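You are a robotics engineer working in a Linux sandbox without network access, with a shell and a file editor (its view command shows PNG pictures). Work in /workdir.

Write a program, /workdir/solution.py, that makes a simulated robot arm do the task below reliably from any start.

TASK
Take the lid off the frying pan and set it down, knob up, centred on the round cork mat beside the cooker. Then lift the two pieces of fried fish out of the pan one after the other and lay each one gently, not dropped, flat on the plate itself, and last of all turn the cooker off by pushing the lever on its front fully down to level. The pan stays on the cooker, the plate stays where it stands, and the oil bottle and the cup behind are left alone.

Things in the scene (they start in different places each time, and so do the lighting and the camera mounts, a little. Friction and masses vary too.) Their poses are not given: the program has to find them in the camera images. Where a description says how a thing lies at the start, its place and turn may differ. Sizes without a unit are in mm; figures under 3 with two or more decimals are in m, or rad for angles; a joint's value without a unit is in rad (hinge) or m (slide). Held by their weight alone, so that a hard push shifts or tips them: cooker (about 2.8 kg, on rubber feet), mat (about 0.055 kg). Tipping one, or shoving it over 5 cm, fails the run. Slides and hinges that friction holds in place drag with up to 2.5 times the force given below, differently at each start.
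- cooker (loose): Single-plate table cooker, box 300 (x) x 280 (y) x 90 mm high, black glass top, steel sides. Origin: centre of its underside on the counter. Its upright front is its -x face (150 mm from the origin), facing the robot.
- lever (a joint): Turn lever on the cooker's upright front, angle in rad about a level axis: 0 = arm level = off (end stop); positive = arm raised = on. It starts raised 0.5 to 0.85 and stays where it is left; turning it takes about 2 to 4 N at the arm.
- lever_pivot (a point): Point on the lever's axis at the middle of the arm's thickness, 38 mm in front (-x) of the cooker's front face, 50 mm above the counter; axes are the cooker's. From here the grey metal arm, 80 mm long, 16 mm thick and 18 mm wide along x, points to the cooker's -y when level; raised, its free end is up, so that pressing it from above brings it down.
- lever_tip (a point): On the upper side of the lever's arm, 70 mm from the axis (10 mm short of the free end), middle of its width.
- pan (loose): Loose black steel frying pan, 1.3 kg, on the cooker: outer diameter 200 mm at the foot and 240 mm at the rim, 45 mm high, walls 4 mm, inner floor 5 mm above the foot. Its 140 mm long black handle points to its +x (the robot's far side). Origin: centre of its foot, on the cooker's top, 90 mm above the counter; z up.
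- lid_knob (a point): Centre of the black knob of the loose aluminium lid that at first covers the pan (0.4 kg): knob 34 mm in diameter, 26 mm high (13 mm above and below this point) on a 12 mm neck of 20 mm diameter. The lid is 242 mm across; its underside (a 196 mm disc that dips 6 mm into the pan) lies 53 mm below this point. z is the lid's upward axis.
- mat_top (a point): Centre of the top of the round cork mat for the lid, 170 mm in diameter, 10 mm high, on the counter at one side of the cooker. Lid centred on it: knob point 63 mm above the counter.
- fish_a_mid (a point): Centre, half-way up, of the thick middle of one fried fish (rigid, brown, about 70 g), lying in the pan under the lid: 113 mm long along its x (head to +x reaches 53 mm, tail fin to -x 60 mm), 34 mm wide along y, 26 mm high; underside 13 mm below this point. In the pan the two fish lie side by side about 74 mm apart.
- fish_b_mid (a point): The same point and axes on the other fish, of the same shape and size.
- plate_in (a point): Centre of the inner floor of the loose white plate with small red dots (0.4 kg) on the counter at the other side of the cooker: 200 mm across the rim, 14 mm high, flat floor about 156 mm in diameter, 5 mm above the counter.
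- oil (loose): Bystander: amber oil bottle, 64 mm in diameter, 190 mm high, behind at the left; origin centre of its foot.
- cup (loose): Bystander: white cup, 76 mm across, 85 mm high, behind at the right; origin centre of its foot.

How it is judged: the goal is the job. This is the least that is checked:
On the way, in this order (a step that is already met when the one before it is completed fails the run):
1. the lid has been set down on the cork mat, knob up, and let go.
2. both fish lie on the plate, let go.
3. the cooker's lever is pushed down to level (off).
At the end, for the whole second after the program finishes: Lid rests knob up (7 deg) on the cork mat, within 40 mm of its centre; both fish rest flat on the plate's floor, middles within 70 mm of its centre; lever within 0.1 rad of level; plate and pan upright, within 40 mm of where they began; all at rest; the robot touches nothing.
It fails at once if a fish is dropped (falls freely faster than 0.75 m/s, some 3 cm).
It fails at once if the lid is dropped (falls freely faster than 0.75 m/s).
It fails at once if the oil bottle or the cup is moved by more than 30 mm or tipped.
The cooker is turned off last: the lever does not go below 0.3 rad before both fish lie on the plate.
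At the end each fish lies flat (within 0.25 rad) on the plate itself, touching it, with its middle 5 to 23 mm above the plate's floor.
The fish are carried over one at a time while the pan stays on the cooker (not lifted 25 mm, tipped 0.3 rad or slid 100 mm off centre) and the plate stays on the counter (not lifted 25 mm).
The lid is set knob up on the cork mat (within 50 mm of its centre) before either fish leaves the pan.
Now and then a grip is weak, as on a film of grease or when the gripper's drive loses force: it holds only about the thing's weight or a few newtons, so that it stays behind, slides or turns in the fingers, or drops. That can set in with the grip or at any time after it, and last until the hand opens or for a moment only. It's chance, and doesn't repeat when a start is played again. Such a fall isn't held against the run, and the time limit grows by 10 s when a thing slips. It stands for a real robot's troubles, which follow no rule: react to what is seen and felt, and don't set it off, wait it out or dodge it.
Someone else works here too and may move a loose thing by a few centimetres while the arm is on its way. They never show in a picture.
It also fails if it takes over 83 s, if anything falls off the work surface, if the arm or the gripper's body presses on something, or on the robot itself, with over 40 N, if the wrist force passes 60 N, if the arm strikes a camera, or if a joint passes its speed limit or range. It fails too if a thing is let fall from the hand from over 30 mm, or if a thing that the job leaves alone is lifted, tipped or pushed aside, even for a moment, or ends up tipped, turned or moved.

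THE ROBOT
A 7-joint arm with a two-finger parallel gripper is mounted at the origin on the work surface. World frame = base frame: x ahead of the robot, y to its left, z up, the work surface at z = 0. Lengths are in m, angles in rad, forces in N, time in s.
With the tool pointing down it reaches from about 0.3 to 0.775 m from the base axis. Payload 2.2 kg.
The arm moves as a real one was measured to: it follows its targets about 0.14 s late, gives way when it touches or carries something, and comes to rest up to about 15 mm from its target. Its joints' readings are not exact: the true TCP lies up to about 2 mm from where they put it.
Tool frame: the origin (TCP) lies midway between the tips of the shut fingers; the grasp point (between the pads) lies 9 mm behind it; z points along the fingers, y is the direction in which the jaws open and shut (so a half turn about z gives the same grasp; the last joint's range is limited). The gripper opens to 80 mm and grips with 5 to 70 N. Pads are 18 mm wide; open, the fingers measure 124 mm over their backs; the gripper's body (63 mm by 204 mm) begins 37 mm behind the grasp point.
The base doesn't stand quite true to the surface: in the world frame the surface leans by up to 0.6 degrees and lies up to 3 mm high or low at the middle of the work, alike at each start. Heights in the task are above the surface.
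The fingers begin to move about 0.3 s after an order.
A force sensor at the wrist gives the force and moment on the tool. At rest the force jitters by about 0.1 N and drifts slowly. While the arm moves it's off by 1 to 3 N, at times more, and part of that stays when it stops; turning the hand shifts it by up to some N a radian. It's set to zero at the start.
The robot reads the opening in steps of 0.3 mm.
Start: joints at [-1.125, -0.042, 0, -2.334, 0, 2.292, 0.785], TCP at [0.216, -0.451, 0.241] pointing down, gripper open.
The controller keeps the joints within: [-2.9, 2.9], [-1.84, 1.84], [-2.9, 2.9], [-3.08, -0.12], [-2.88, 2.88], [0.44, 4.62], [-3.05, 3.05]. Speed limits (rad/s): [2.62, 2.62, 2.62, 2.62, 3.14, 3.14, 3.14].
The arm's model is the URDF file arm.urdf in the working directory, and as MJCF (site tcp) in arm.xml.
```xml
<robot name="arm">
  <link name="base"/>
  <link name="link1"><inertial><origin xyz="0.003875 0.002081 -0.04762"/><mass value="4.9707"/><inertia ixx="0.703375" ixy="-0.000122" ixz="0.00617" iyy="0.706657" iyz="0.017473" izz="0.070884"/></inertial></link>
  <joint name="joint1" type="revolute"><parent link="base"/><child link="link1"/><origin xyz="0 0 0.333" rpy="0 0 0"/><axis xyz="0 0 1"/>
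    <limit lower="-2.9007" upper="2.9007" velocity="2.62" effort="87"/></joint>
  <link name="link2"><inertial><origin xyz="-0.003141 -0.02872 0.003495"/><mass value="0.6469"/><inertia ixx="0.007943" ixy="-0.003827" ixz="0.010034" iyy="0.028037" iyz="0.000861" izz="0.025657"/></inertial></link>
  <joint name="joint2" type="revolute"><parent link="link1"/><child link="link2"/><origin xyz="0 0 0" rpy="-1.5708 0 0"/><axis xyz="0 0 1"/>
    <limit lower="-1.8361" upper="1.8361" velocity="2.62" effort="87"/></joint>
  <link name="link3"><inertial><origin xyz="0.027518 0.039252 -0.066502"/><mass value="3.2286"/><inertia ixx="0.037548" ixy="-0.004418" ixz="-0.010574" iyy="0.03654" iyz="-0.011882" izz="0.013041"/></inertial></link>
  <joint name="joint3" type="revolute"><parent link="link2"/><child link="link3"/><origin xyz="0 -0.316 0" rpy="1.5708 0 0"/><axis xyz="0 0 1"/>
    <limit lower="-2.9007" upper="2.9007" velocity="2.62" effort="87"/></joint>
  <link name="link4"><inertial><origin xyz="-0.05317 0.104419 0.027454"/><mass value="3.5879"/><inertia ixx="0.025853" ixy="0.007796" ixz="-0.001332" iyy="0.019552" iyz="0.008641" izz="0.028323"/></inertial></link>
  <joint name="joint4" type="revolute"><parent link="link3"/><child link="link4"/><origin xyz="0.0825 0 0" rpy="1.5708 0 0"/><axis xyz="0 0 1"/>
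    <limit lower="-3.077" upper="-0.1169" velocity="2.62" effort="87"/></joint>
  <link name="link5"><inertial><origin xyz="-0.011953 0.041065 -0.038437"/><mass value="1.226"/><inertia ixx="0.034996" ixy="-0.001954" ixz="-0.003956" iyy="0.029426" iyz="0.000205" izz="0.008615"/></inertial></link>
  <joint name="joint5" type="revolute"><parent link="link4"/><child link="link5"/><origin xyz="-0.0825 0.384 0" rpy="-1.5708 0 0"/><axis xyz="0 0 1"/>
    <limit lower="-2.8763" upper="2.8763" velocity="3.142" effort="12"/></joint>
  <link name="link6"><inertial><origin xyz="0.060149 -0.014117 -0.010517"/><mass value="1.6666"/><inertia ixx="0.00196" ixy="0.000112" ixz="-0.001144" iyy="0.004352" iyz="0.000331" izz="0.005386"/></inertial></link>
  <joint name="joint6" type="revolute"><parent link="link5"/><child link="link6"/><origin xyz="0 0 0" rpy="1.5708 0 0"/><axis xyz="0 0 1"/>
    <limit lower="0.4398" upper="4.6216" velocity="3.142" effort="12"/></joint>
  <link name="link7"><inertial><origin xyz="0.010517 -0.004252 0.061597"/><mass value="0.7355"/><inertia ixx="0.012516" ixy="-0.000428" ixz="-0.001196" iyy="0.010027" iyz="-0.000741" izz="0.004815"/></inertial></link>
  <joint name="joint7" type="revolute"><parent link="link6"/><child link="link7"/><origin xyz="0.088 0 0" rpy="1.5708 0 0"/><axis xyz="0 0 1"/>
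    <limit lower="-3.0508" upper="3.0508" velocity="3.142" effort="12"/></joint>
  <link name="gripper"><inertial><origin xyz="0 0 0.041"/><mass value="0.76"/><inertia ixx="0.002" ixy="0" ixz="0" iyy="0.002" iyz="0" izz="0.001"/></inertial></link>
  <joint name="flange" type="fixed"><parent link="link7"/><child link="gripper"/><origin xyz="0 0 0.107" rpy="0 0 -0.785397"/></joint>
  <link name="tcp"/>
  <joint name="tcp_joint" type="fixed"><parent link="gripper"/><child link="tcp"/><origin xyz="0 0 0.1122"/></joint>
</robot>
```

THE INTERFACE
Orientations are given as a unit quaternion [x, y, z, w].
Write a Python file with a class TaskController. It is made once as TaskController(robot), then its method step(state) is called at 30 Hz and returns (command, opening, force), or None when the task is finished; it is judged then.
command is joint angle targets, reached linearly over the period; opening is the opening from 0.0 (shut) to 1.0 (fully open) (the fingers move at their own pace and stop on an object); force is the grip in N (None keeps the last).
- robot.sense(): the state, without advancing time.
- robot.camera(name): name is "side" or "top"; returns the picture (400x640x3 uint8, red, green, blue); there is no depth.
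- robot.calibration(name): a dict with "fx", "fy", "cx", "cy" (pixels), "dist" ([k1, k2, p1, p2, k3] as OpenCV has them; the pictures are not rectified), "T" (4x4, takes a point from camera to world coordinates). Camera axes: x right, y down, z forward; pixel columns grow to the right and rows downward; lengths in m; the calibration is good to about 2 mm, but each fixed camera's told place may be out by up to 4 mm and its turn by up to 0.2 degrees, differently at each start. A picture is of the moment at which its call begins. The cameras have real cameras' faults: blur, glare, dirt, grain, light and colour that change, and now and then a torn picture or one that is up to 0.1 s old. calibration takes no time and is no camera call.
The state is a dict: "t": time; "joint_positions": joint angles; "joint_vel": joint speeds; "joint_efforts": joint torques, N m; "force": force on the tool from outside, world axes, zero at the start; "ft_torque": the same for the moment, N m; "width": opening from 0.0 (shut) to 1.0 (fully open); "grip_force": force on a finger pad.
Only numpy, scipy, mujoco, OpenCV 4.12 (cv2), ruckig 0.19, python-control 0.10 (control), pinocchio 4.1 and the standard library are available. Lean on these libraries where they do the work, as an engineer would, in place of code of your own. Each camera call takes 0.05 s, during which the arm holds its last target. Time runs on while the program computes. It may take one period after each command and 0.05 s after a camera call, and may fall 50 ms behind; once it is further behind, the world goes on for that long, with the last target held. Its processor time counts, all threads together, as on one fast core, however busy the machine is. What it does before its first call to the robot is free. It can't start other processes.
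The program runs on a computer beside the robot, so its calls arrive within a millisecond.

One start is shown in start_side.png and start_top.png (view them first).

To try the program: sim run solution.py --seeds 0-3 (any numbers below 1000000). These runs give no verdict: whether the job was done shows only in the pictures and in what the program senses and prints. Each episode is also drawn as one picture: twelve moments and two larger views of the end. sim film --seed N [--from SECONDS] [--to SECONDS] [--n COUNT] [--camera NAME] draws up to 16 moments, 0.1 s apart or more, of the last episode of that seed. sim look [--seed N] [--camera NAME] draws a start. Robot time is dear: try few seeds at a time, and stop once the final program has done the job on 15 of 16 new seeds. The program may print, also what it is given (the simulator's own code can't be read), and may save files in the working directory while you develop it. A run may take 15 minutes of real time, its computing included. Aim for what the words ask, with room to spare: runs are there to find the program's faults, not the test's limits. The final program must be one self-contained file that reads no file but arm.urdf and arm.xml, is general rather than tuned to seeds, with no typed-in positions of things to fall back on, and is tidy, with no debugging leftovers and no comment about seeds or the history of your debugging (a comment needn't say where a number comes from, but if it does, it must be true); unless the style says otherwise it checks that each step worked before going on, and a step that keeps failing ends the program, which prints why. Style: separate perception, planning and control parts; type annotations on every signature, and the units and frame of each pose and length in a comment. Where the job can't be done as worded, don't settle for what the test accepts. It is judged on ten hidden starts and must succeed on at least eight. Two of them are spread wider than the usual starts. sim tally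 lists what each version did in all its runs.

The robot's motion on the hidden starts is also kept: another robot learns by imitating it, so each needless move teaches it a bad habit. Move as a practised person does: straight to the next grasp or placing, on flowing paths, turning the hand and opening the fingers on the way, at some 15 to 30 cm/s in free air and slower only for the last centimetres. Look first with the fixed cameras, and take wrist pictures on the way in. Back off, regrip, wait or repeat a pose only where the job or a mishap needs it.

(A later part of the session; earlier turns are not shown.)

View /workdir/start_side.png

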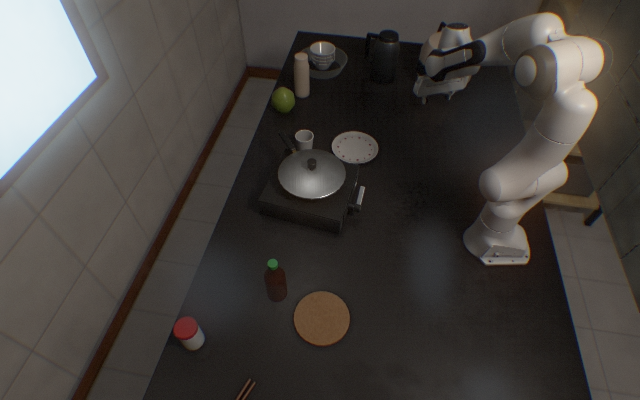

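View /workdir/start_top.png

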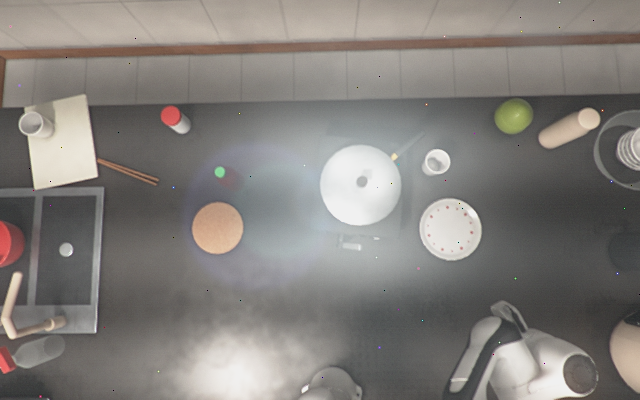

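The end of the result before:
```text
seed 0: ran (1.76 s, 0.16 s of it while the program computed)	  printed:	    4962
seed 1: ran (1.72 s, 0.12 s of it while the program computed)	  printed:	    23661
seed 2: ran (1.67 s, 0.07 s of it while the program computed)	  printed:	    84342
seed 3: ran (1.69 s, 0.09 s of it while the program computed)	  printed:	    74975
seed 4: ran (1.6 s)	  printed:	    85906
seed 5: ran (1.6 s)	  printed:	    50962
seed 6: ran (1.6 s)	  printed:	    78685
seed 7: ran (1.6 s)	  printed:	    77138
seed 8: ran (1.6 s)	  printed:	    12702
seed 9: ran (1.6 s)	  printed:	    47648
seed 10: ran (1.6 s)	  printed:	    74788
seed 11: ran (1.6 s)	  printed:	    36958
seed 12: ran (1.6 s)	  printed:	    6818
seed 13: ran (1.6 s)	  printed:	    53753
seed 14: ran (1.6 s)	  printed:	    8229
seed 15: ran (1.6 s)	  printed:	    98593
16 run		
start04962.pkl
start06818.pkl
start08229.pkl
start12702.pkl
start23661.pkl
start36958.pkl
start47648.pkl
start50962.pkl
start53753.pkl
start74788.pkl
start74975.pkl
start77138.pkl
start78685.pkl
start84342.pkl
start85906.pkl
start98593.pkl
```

```bash
cd /workdir; i=0; for n in 04962 23661 84342 74975 85906 50962 78685 77138 12702 47648 74788 36958 06818 53753 08229 98593; do mv data/start$n.pkl data/s$i.pkl; i=$((i+1)); done
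cat > dev/mont.py <<'E'
import pickle,cv2,numpy as np
D=[pickle.load(open(f'data/s{i}.pkl','rb')) for i in range(16)]
for c,(x0,x1,y0,y1) in (('top',(150,510,90,310)),('side',(160,440,110,400))):
    ims=[cv2.resize(d[c][0][y0:y1,x0:x1,::-1],None,fx=1.4,fy=1.4,interpolation=cv2.INTER_CUBIC) for d in D]
    cv2.imwrite(f'pics/m_{c}.png',np.vstack([np.hstack(ims[i:i+4]) for i in range(0,16,4)]))
E
python dev/mont.py
```

View /workdir/pics/m_top.png

View /workdir/pics/m_side.png

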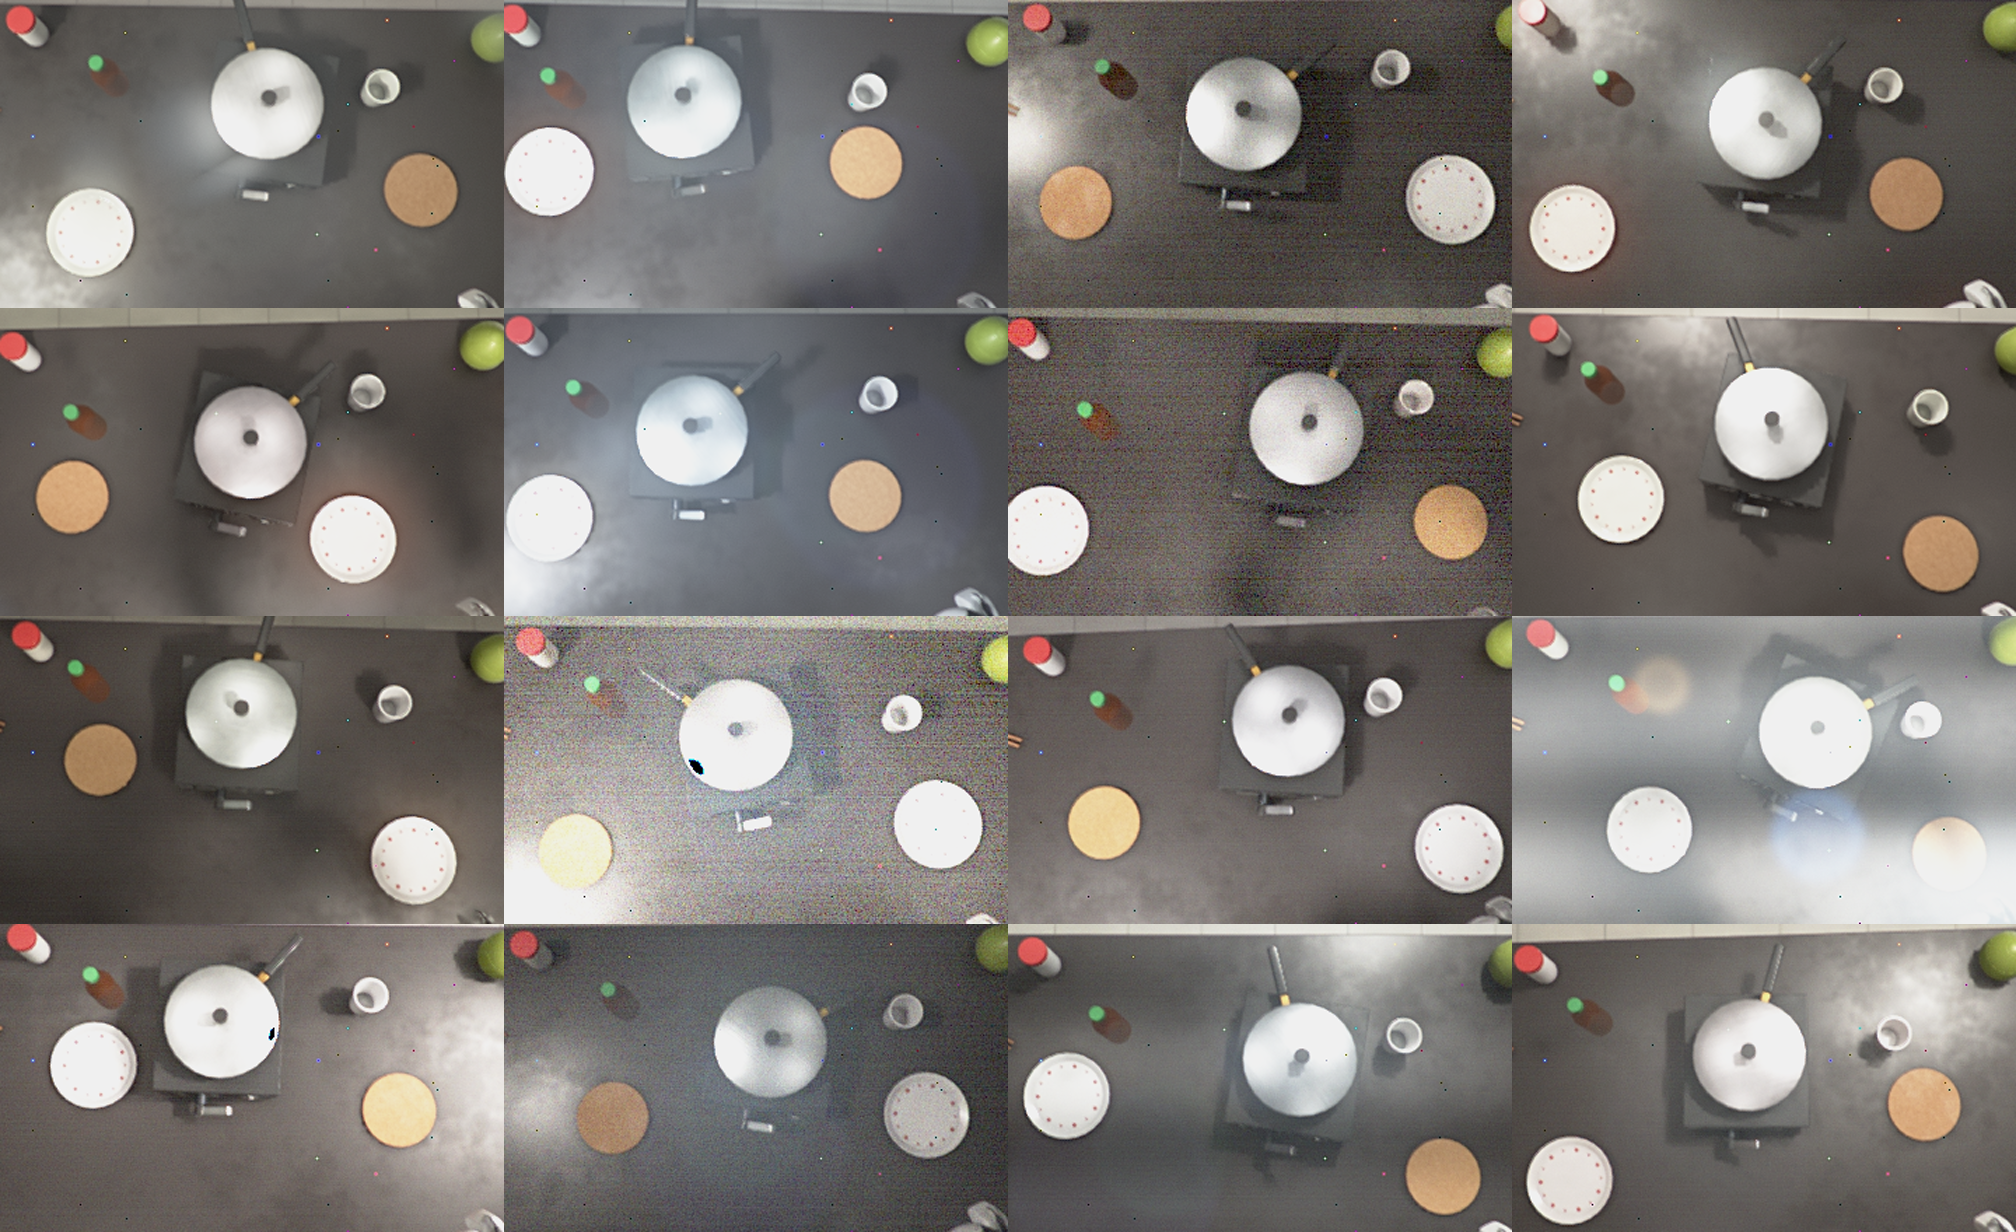

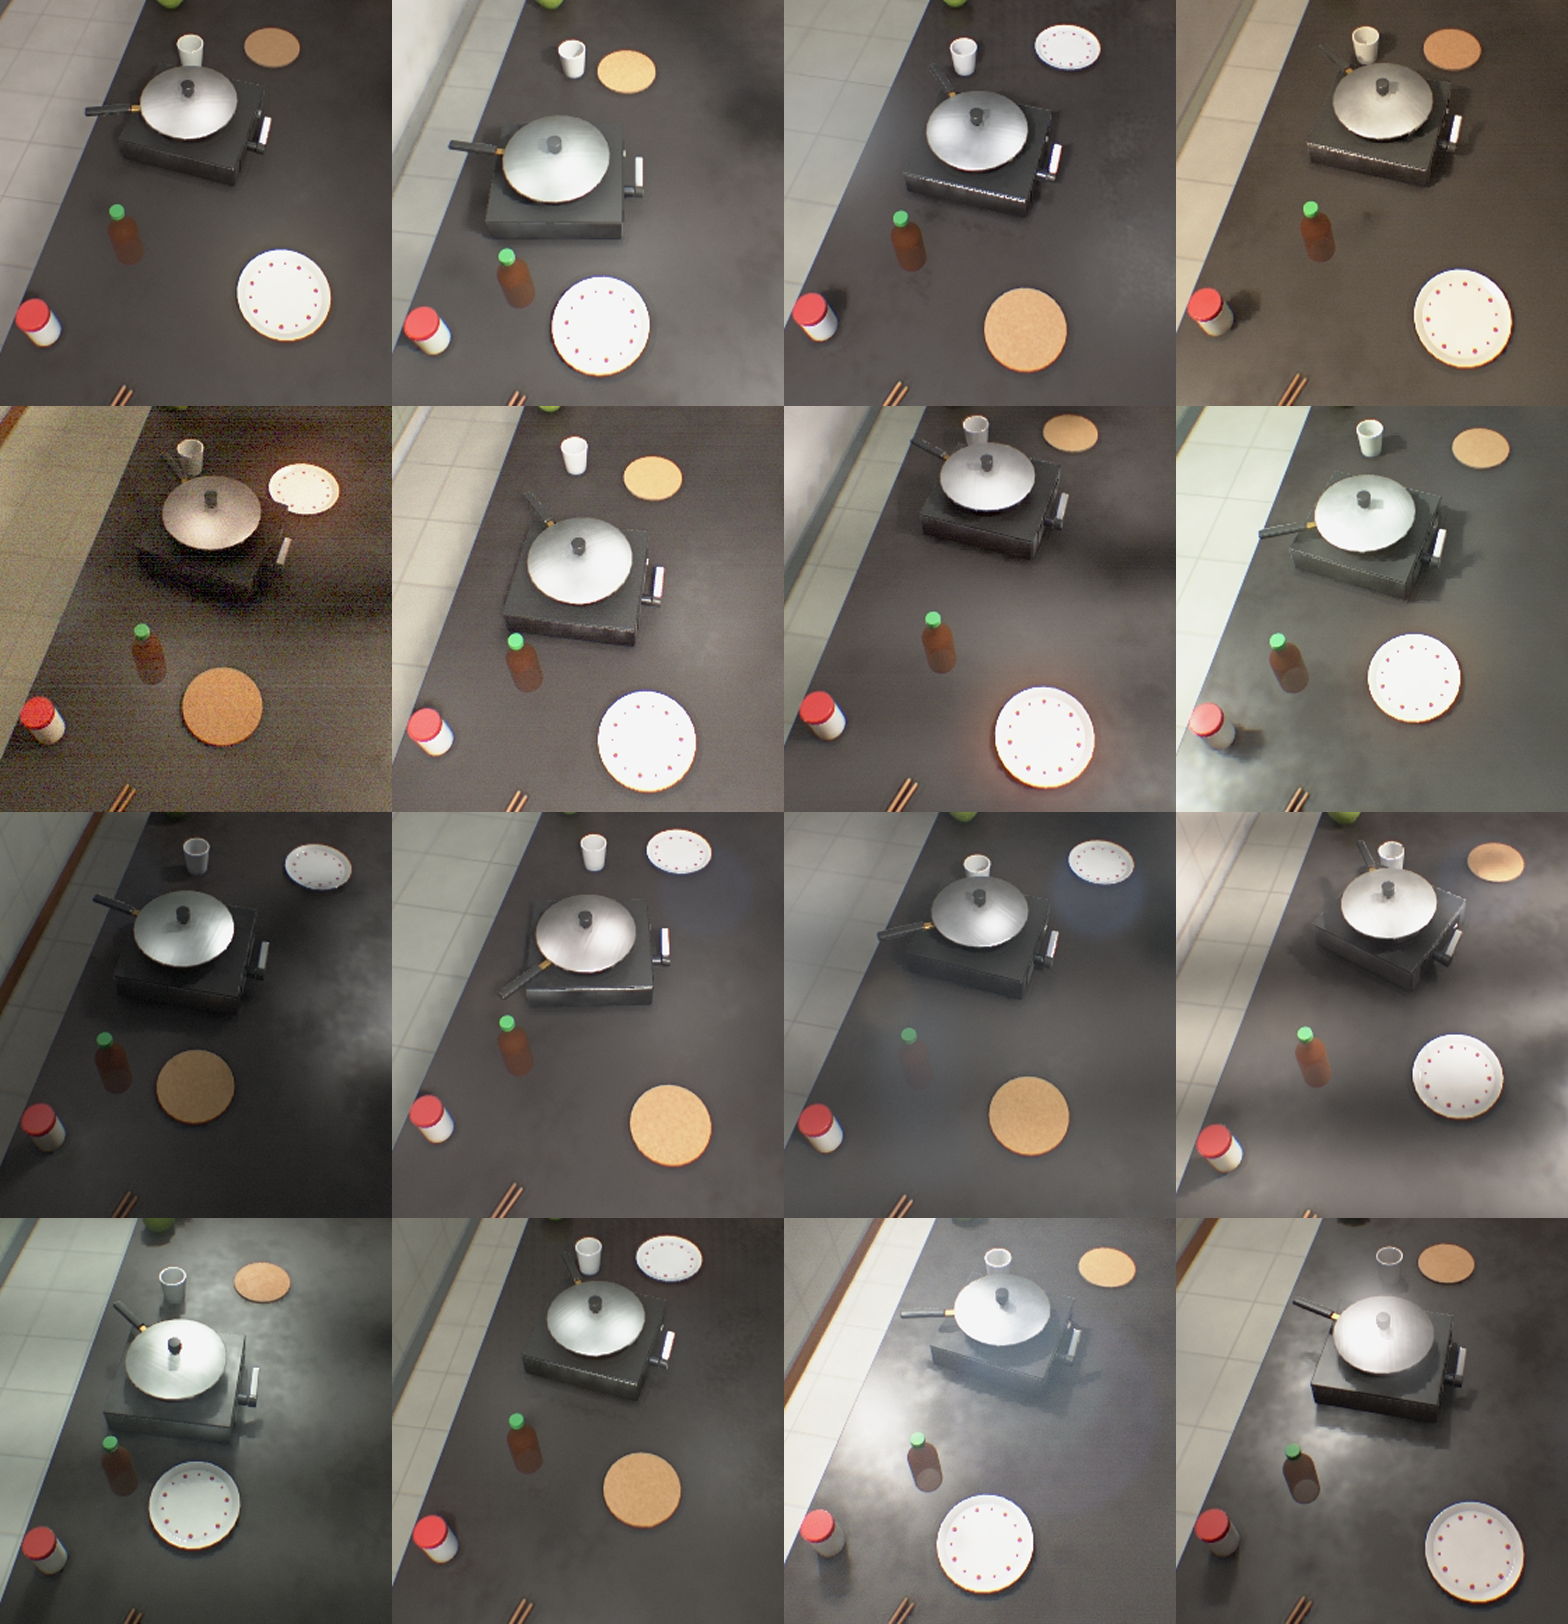

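```bash
cd /workdir; cat > dev/zoom.py <<'E'
import pickle,cv2,numpy as np
D=[pickle.load(open(f'data/s{i}.pkl','rb')) for i in (1,7,10,12)]
rows=[]
for c,(x0,x1,y0,y1) in (('top',(260,400,120,260)),('side',(225,365,145,285))):
    rows.append(np.hstack([cv2.resize((255*(np.mean(d[c],0)[y0:y1,x0:x1,::-1]/255)**.7).astype('u1'),None,fx=3.6,fy=3.6,interpolation=cv2.INTER_CUBIC) for d in D]))
cv2.imwrite('pics/z.png',np.vstack(rows))
for i in range(16):
    d=pickle.load(open(f'data/s{i}.pkl','rb'))
    print(i,[[np.abs(d[c][k].astype(float)-d[c][k+1]).mean().round(1) for k in range(2)] for c in ('top','side')])
E
python dev/zoom.py
```

View /workdir/pics/z.png

```text
0 [[np.float64(1.1), np.float64(1.1)], [np.float64(1.0), np.float64(1.9)]]
1 [[np.float64(1.3), np.float64(1.3)], [np.float64(4.4), np.float64(3.1)]]
2 [[np.float64(9.0), np.float64(9.5)], [np.float64(1.1), np.float64(1.0)]]
3 [[np.float64(2.8), np.float64(2.8)], [np.float64(1.9), np.float64(1.9)]]
4 [[np.float64(4.7), np.float64(6.2)], [np.float64(9.7), np.float64(9.3)]]
5 [[np.float64(1.1), np.float64(1.1)], [np.float64(3.0), np.float64(2.7)]]
6 [[np.float64(13.2), np.float64(13.4)], [np.float64(10.6), np.float64(8.5)]]
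7 [[np.float64(1.3), np.float64(1.4)], [np.float64(3.8), np.float64(3.5)]]
8 [[np.float64(6.4), np.float64(8.0)], [np.float64(1.4), np.float64(1.4)]]
9 [[np.float64(14.3), np.float64(14.3)], [np.float64(2.1), np.float64(2.9)]]
10 [[np.float64(3.1), np.float64(3.1)], [np.float64(11.8), np.float64(9.0)]]
11 [[np.float64(19.8), np.float64(26.2)], [np.float64(34.0), np.float64(26.1)]]
12 [[np.float64(3.1), np.float64(3.1)], [np.float64(14.0), np.float64(10.6)]]
13 [[np.float64(7.7), np.float64(7.7)], [np.float64(1.1), np.float64(1.1)]]
14 [[np.float64(13.4), np.float64(18.2)], [np.float64(2.9), np.float64(2.7)]]
15 [[np.float64(2.3), np.float64(2.3)], [np.float64(3.3), np.float64(2.6)]]
```

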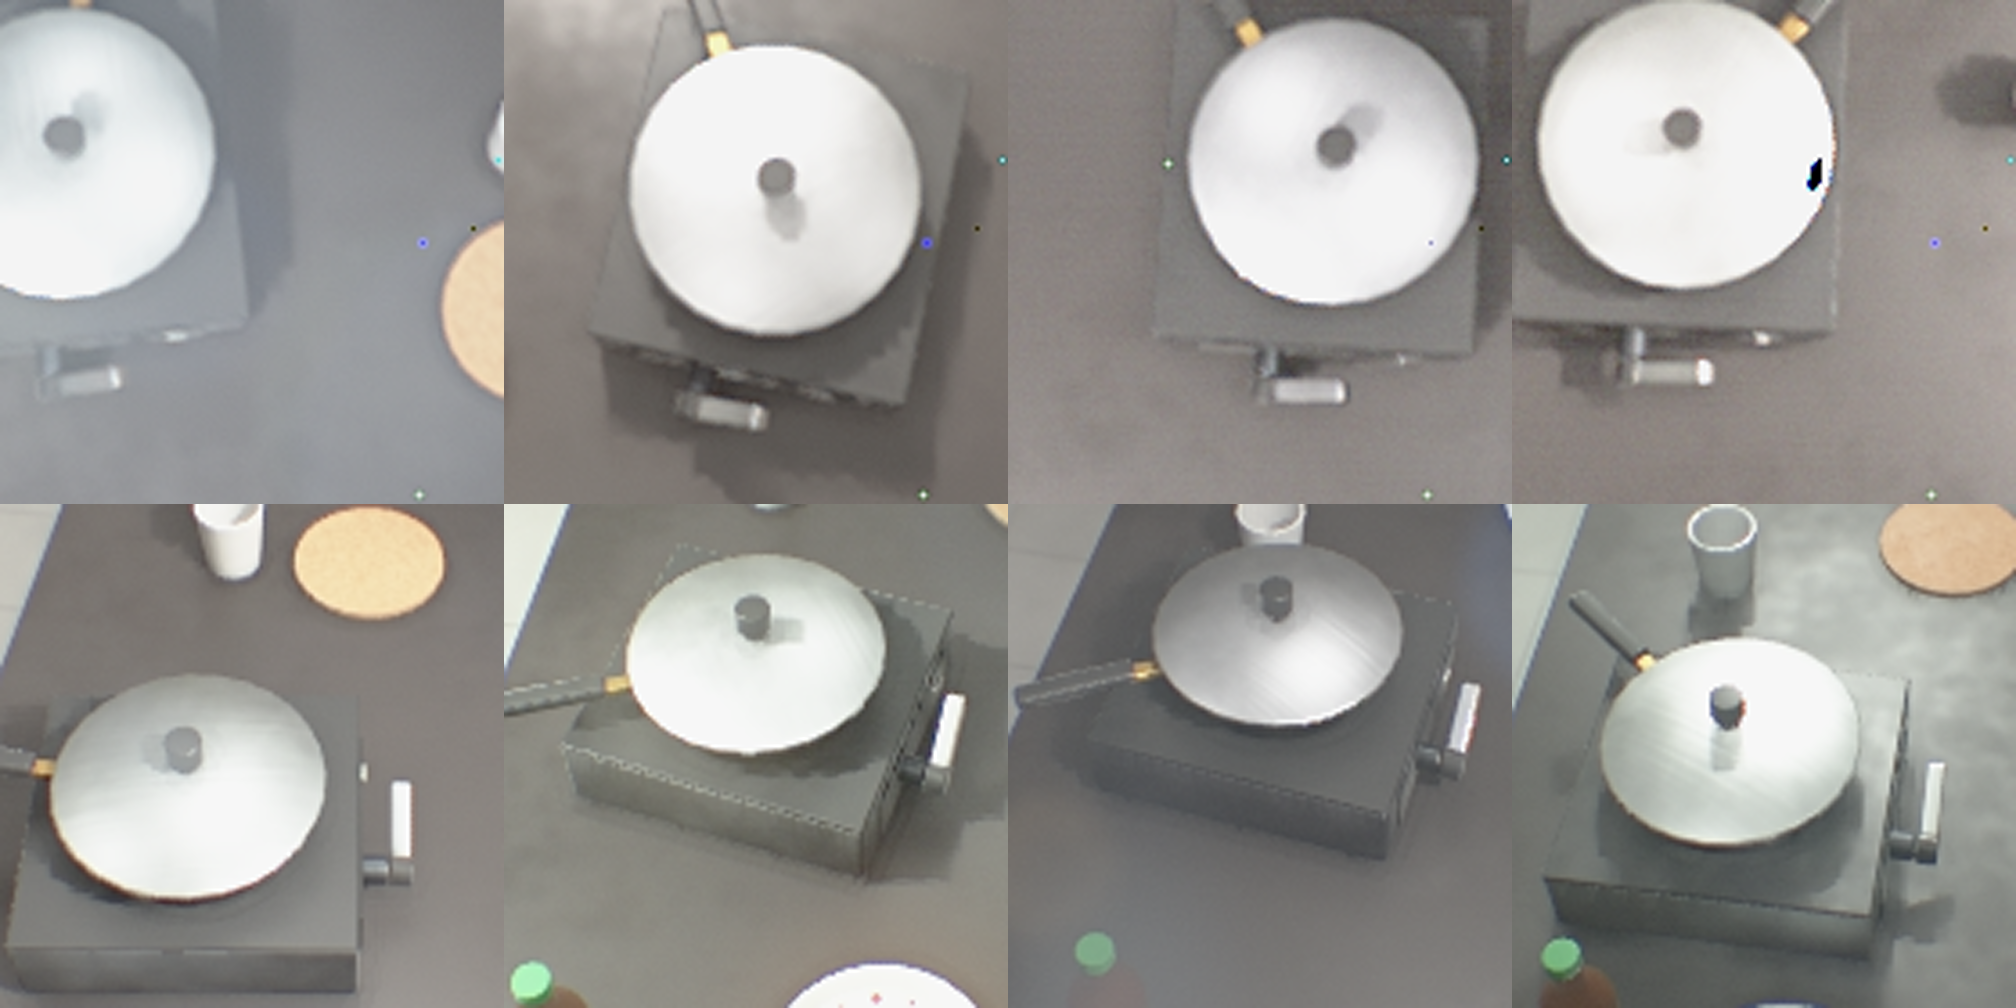

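```bash
cd /workdir; cat > dev/ident.py <<'E'
import numpy as np, mujoco, pickle
from scipy.spatial.transform import Rotation as Rot
m=mujoco.MjModel.from_xml_path('arm.xml'); d=mujoco.MjData(m)
def fk(q):
    d.qpos[:]=q; mujoco.mj_kinematics(m,d); mujoco.mj_comPos(m,d)
    return d.site_xpos[0].copy(), d.site_xmat[0].reshape(3,3).copy()
def down(y): return Rot.from_euler('z',y).as_matrix()@np.diag([1,-1,-1.])
def ik(p,R,q):
    q=q.copy(); J=np.zeros((6,7))
    for _ in range(5):
        a,B=fk(q); mujoco.mj_jacSite(m,d,J[:3],J[3:],0)
        e=np.r_[p-a,Rot.from_matrix(R@B.T).as_rotvec(),-q[2]]
        q+=np.linalg.solve(np.vstack([J,np.eye(7)[2]]),e)
    return q
class TaskController:
    def __init__(s,r): s.r=r; s.g=s.run(); s.log=[]
    def step(s,st):
        s.st=st
        try: c=next(s.g)
        except StopIteration:
            pickle.dump(s.log,open('data/ident.pkl','wb')); return None
        s.log.append((st,c)); return c
    def mv(s,x,T,w=1.,stop=None):
        x0=s.x.copy(); n=int(T*30)
        for i in range(1,n+1):
            u=i/n; u=u**3*(10-15*u+6*u*u) if stop is None else u
            s.x=x0+(np.array(x)-x0)*u; s.q=ik(s.x[:3],down(s.x[3]),s.q)
            yield s.q,w,20.
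            if stop and s.st['force'][2]>stop: return
    def run(s):
        s.q=s.st['joint_positions'].copy(); p,R=fk(s.q); s.x=np.r_[p,np.arctan2(R[1,0],R[0,0])]; print(s.x)
        for x,T,w in (([.5,-.1,.3,-.3],2.5,.5),([.65,0,.26,0],1.3,1),([.35,.1,.15,.8],2.2,0),([.35,.105,.15,.8],.3,0),([.355,.105,.15,.8],.3,0),([.33,0,.04,0],1.2,0)):
            yield from s.mv(x,T,w); yield from s.mv(x,.8,w)
        yield from s.mv([.33,0,-.04,0],3.2,0,stop=15)
        yield from s.mv(s.x,.6,0)
        yield from s.mv([.33,0,.1,0],1,0)
        yield from s.mv(s.x,.6,0)
E
sim run dev/ident.py --seeds 0
cat > dev/pl_ident.py <<'E'
import pickle,numpy as np,sys; sys.path.insert(0,'dev')
from ident import *
import matplotlib; matplotlib.use('Agg'); import matplotlib.pyplot as P
L=pickle.load(open('data/ident.pkl','rb'))
t=np.array([s['t'] for s,c in L]); q=np.array([s['joint_positions'] for s,c in L]); qc=np.array([c[0] for s,c in L])
p=np.array([fk(a)[0] for a in q]); pc=np.array([fk(a)[0] for a in qc])
dl=lambda A,lag:np.array([np.interp(t-lag,t+1/30,a) for a in A.T]).T
f,a=P.subplots(6,1,figsize=(18,16),sharex=True)
a[0].plot(t,p);a[0].plot(t,pc,'--');a[1].plot(t,1e3*(p-dl(pc,.14)));a[2].plot(t,q-dl(qc,.14));a[2].legend(range(1,8))
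a[3].plot(t,[s['force'] for s,c in L]);a[4].plot(t,[s['ft_torque'] for s,c in L]);a[5].plot(t,[[s['width'],c[1],s['grip_force']/20] for s,c in L])
for x in a:x.grid()
P.tight_layout();P.savefig('pics/id.png')
for i in range(len(t)-100,len(t)-40,2): print(round(t[i],2),(p[i]*1e3).round(1),(pc[i]*1e3).round(1),L[i][0]['force'].round(1))
E
python dev/pl_ident.py
```

View /workdir/pics/id.png

```text
seed 0: ran (18.13 s)
  peaks (forces smoothed over 0.04 s; joint_speed as a share of its limit): {'wrist_N': 20.77, 'joint_speed': 0.37}
  printed:
    [ 0.21559738 -0.45111427  0.24079613 -1.12497922]
seed 0 drawn, picture: /workdir/pics/film_19_0.png
1 run
13.5 [325.2  -0.   25. ] [330.   -0.   16.7] [-4.9 -1.5  0.1]
13.57 [325.3  -0.   23.3] [330.  -0.  15.] [-4.8 -1.6 -0.1]
13.63 [325.4  -0.   21.6] [330.   -0.   13.3] [-4.8 -1.9 -0.3]
13.7 [325.4  -0.   20. ] [330.    0.   11.7] [-4.5 -1.9 -0. ]
13.77 [325.4  -0.   18.4] [330.   0.  10.] [-4.6 -1.8  0.5]
13.83 [325.5  -0.   16.7] [330.   -0.    8.3] [-5.  -2.1  0.1]
13.9 [325.5  -0.   15.1] [330.   -0.    6.7] [-5.  -1.8  0.3]
13.97 [325.5  -0.   13.5] [330.  -0.   5.] [-5.2 -1.7  0.7]
14.03 [325.6  -0.   11.8] [330.    0.    3.3] [-4.9 -1.4  0.2]
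14.1 [325.6  -0.   10.2] [330.   -0.    1.7] [-4.8 -1.5  0.7]
14.17 [325.6  -0.    8.5] [330.  -0.   0.] [-4.6 -1.4  0.5]
14.23 [325.6  -0.    6.9] [330.    0.   -1.7] [-4.9 -1.7  0.1]
14.3 [325.7  -0.    5.2] [330.   -0.   -3.3] [-4.6 -1.5  0.2]
14.37 [ 3.257e+02 -1.000e-01  3.600e+00] [330.   0.  -5.] [-4.7 -1.7  0.1]
14.43 [ 3.257e+02 -1.000e-01  1.900e+00] [330.   -0.   -6.7] [-4.6 -1.8 -0.4]
14.5 [ 3.258e+02 -1.000e-01  3.000e-01] [330.    0.   -8.3] [-4.5 -1.4  0.5]
14.57 [ 3.258e+02 -1.000e-01 -1.400e+00] [330.   0. -10.] [-4.6 -2.1  0.2]
14.63 [ 3.258e+02 -1.000e-01 -2.700e+00] [330.    0.  -10.8] [-21.2  -2.1  44.1]
14.7 [ 3.259e+02 -1.000e-01 -2.500e+00] [330.   -0.  -10.8] [-10.   -2.   11.8]
14.77 [ 3.259e+02 -1.000e-01 -2.500e+00] [330.    0.  -10.8] [-10.   -1.9  11.9]
14.83 [ 3.259e+02 -1.000e-01 -2.500e+00] [330.    0.  -10.8] [-10.2  -2.   12. ]
14.9 [ 3.259e+02 -1.000e-01 -2.500e+00] [330.    0.  -10.8] [-10.2  -2.   12.1]
14.97 [ 3.259e+02 -1.000e-01 -2.500e+00] [330.   -0.  -10.8] [-10.1  -2.   12.1]
15.03 [ 3.259e+02 -1.000e-01 -2.500e+00] [330.   -0.  -10.8] [-10.   -2.   12.1]
15.1 [ 3.259e+02 -1.000e-01 -2.500e+00] [330.   -0.  -10.8] [-10.   -1.9  12.1]
15.17 [ 3.259e+02 -1.000e-01 -2.500e+00] [330.   -0.  -10.8] [-10.2  -1.9  12.1]
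15.23 [ 3.259e+02 -1.000e-01 -2.500e+00] [330.   -0.  -10.8] [-10.   -2.1  12.1]
15.3 [ 3.259e+02 -1.000e-01 -2.500e+00] [330.    0.   -9.9] [-10.  -2.  12.]
15.37 [ 3.259e+02 -1.000e-01 -2.500e+00] [330.   -0.   -6.9] [-10.2  -1.9  12. ]
15.43 [ 3.259e+02 -1.000e-01 -2.500e+00] [330.   -0.   -1.2] [-10.1  -1.9  12.1]
```

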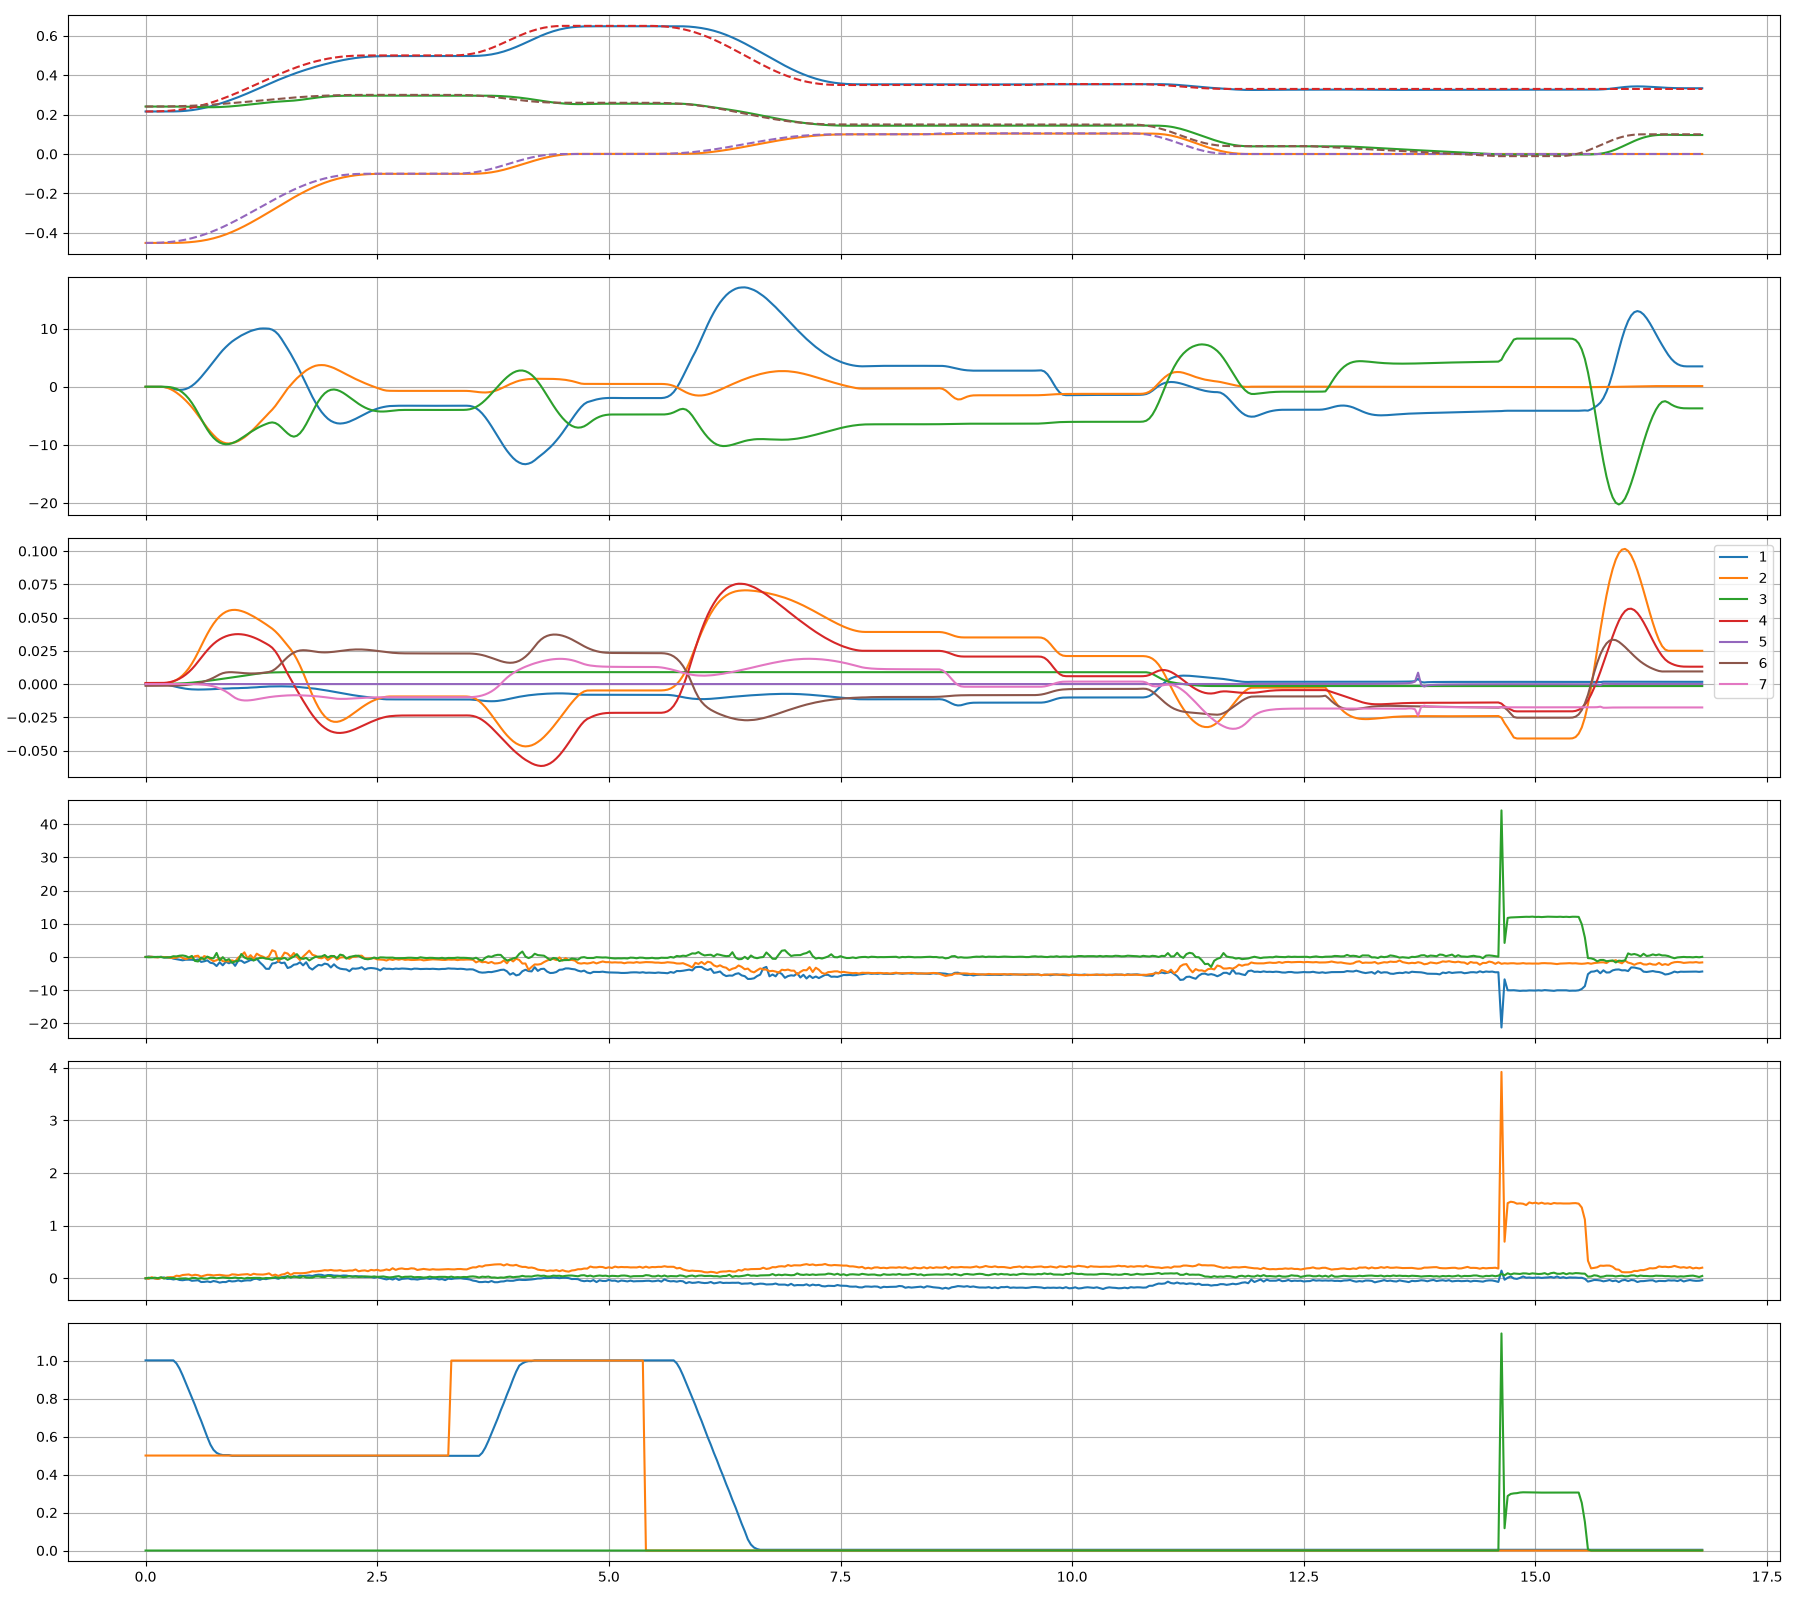

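```bash
cd /workdir; cat > dev/fit.py <<'E'
import pickle,numpy as np,sys; sys.path.insert(0,'dev')
from ident import *
from scipy.optimize import least_squares
np.set_printoptions(precision=3,suppress=True,linewidth=150)
L=pickle.load(open('data/ident.pkl','rb'))
t=np.array([s['t'] for s,c in L]); q=np.array([s['joint_positions'] for s,c in L]); qc=np.array([c[0] for s,c in L])
v=np.gradient(q,t,axis=0); a=np.gradient(v,t,axis=0); ef=np.array([s['joint_efforts'] for s,c in L])
Js=[];G=[];MA=[]
for i in range(len(t)):
    fk(q[i]);J=np.zeros((6,7));mujoco.mj_jacSite(m,d,J[:3],J[3:],0);
    J2=np.zeros((6,7));mujoco.mj_jacBody(m,d,J2[:3],J2[3:],8);Js.append((J,J2))
    d.qvel[:]=0;mujoco.mj_forward(m,d);g=d.qfrc_bias.copy();G.append(g)
    d.qvel[:]=v[i];d.qacc[:]=a[i];mujoco.mj_inverse(m,d);MA.append(d.qfrc_inverse-g)
Js=np.array(Js);G=np.array(G);MA=np.array(MA)
dl=lambda A,lag:np.array([np.interp(t-lag,t+1/30,a) for a in A.T]).T
ok=(t<14.4)|(t>15.7)
import matplotlib; matplotlib.use('Agg'); import matplotlib.pyplot as P
for w in (0,1):
  J=Js[:,w]
  def tau(x):
    e=dl(qc,x[18])-q
    Kx=np.repeat(x[14:16],3);Dx=np.repeat(x[16:18],3)
    F=Kx*np.einsum('nij,nj->ni',J,e)-Dx*np.einsum('nij,nj->ni',J,v)
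    return x[:7]*e-x[7:14]*v+np.einsum('nij,ni->nj',J,F)
  x0=np.r_[40,30,50,25,35,25,10,4,6,5,5,3,2,1,750,15,37,2,0.02]
  r=least_squares(lambda x:np.r_[(tau(x)-(ef-G))[ok].ravel(),.01*(x-x0)/x0],x0,loss='soft_l1',f_scale=.2);print(w,r.cost,r.x)
f,ax=P.subplots(7,1,figsize=(18,16))
for j in range(7): ax[j].plot(t,(ef-G)[:,j],t,tau(r.x)[:,j],t,tau(x0)[:,j],t,MA[:,j],t,v[:,j]*3);ax[j].grid();ax[j].set_ylim(-3,3)
ax[0].legend(['ef-G','fit','x0','Ma','3v'])
P.tight_layout();P.savefig('pics/id.png')
E
python dev/fit.py
```

View /workdir/pics/id.png

```text
0 27.567910390796087 [ 37.886  38.624  54.872  25.374  27.161  25.621   9.446   5.135   6.764  -6.733   5.622   3.553   2.868   1.266 276.088  14.08   28.781   1.819
   0.011]
1 8.754932412467113 [ 31.481  29.232  63.537  25.861  40.963  24.319   7.779   4.304   5.834   5.613   5.659   3.367   2.371   0.794 370.334  15.411  35.249   2.006
   0.019]
```

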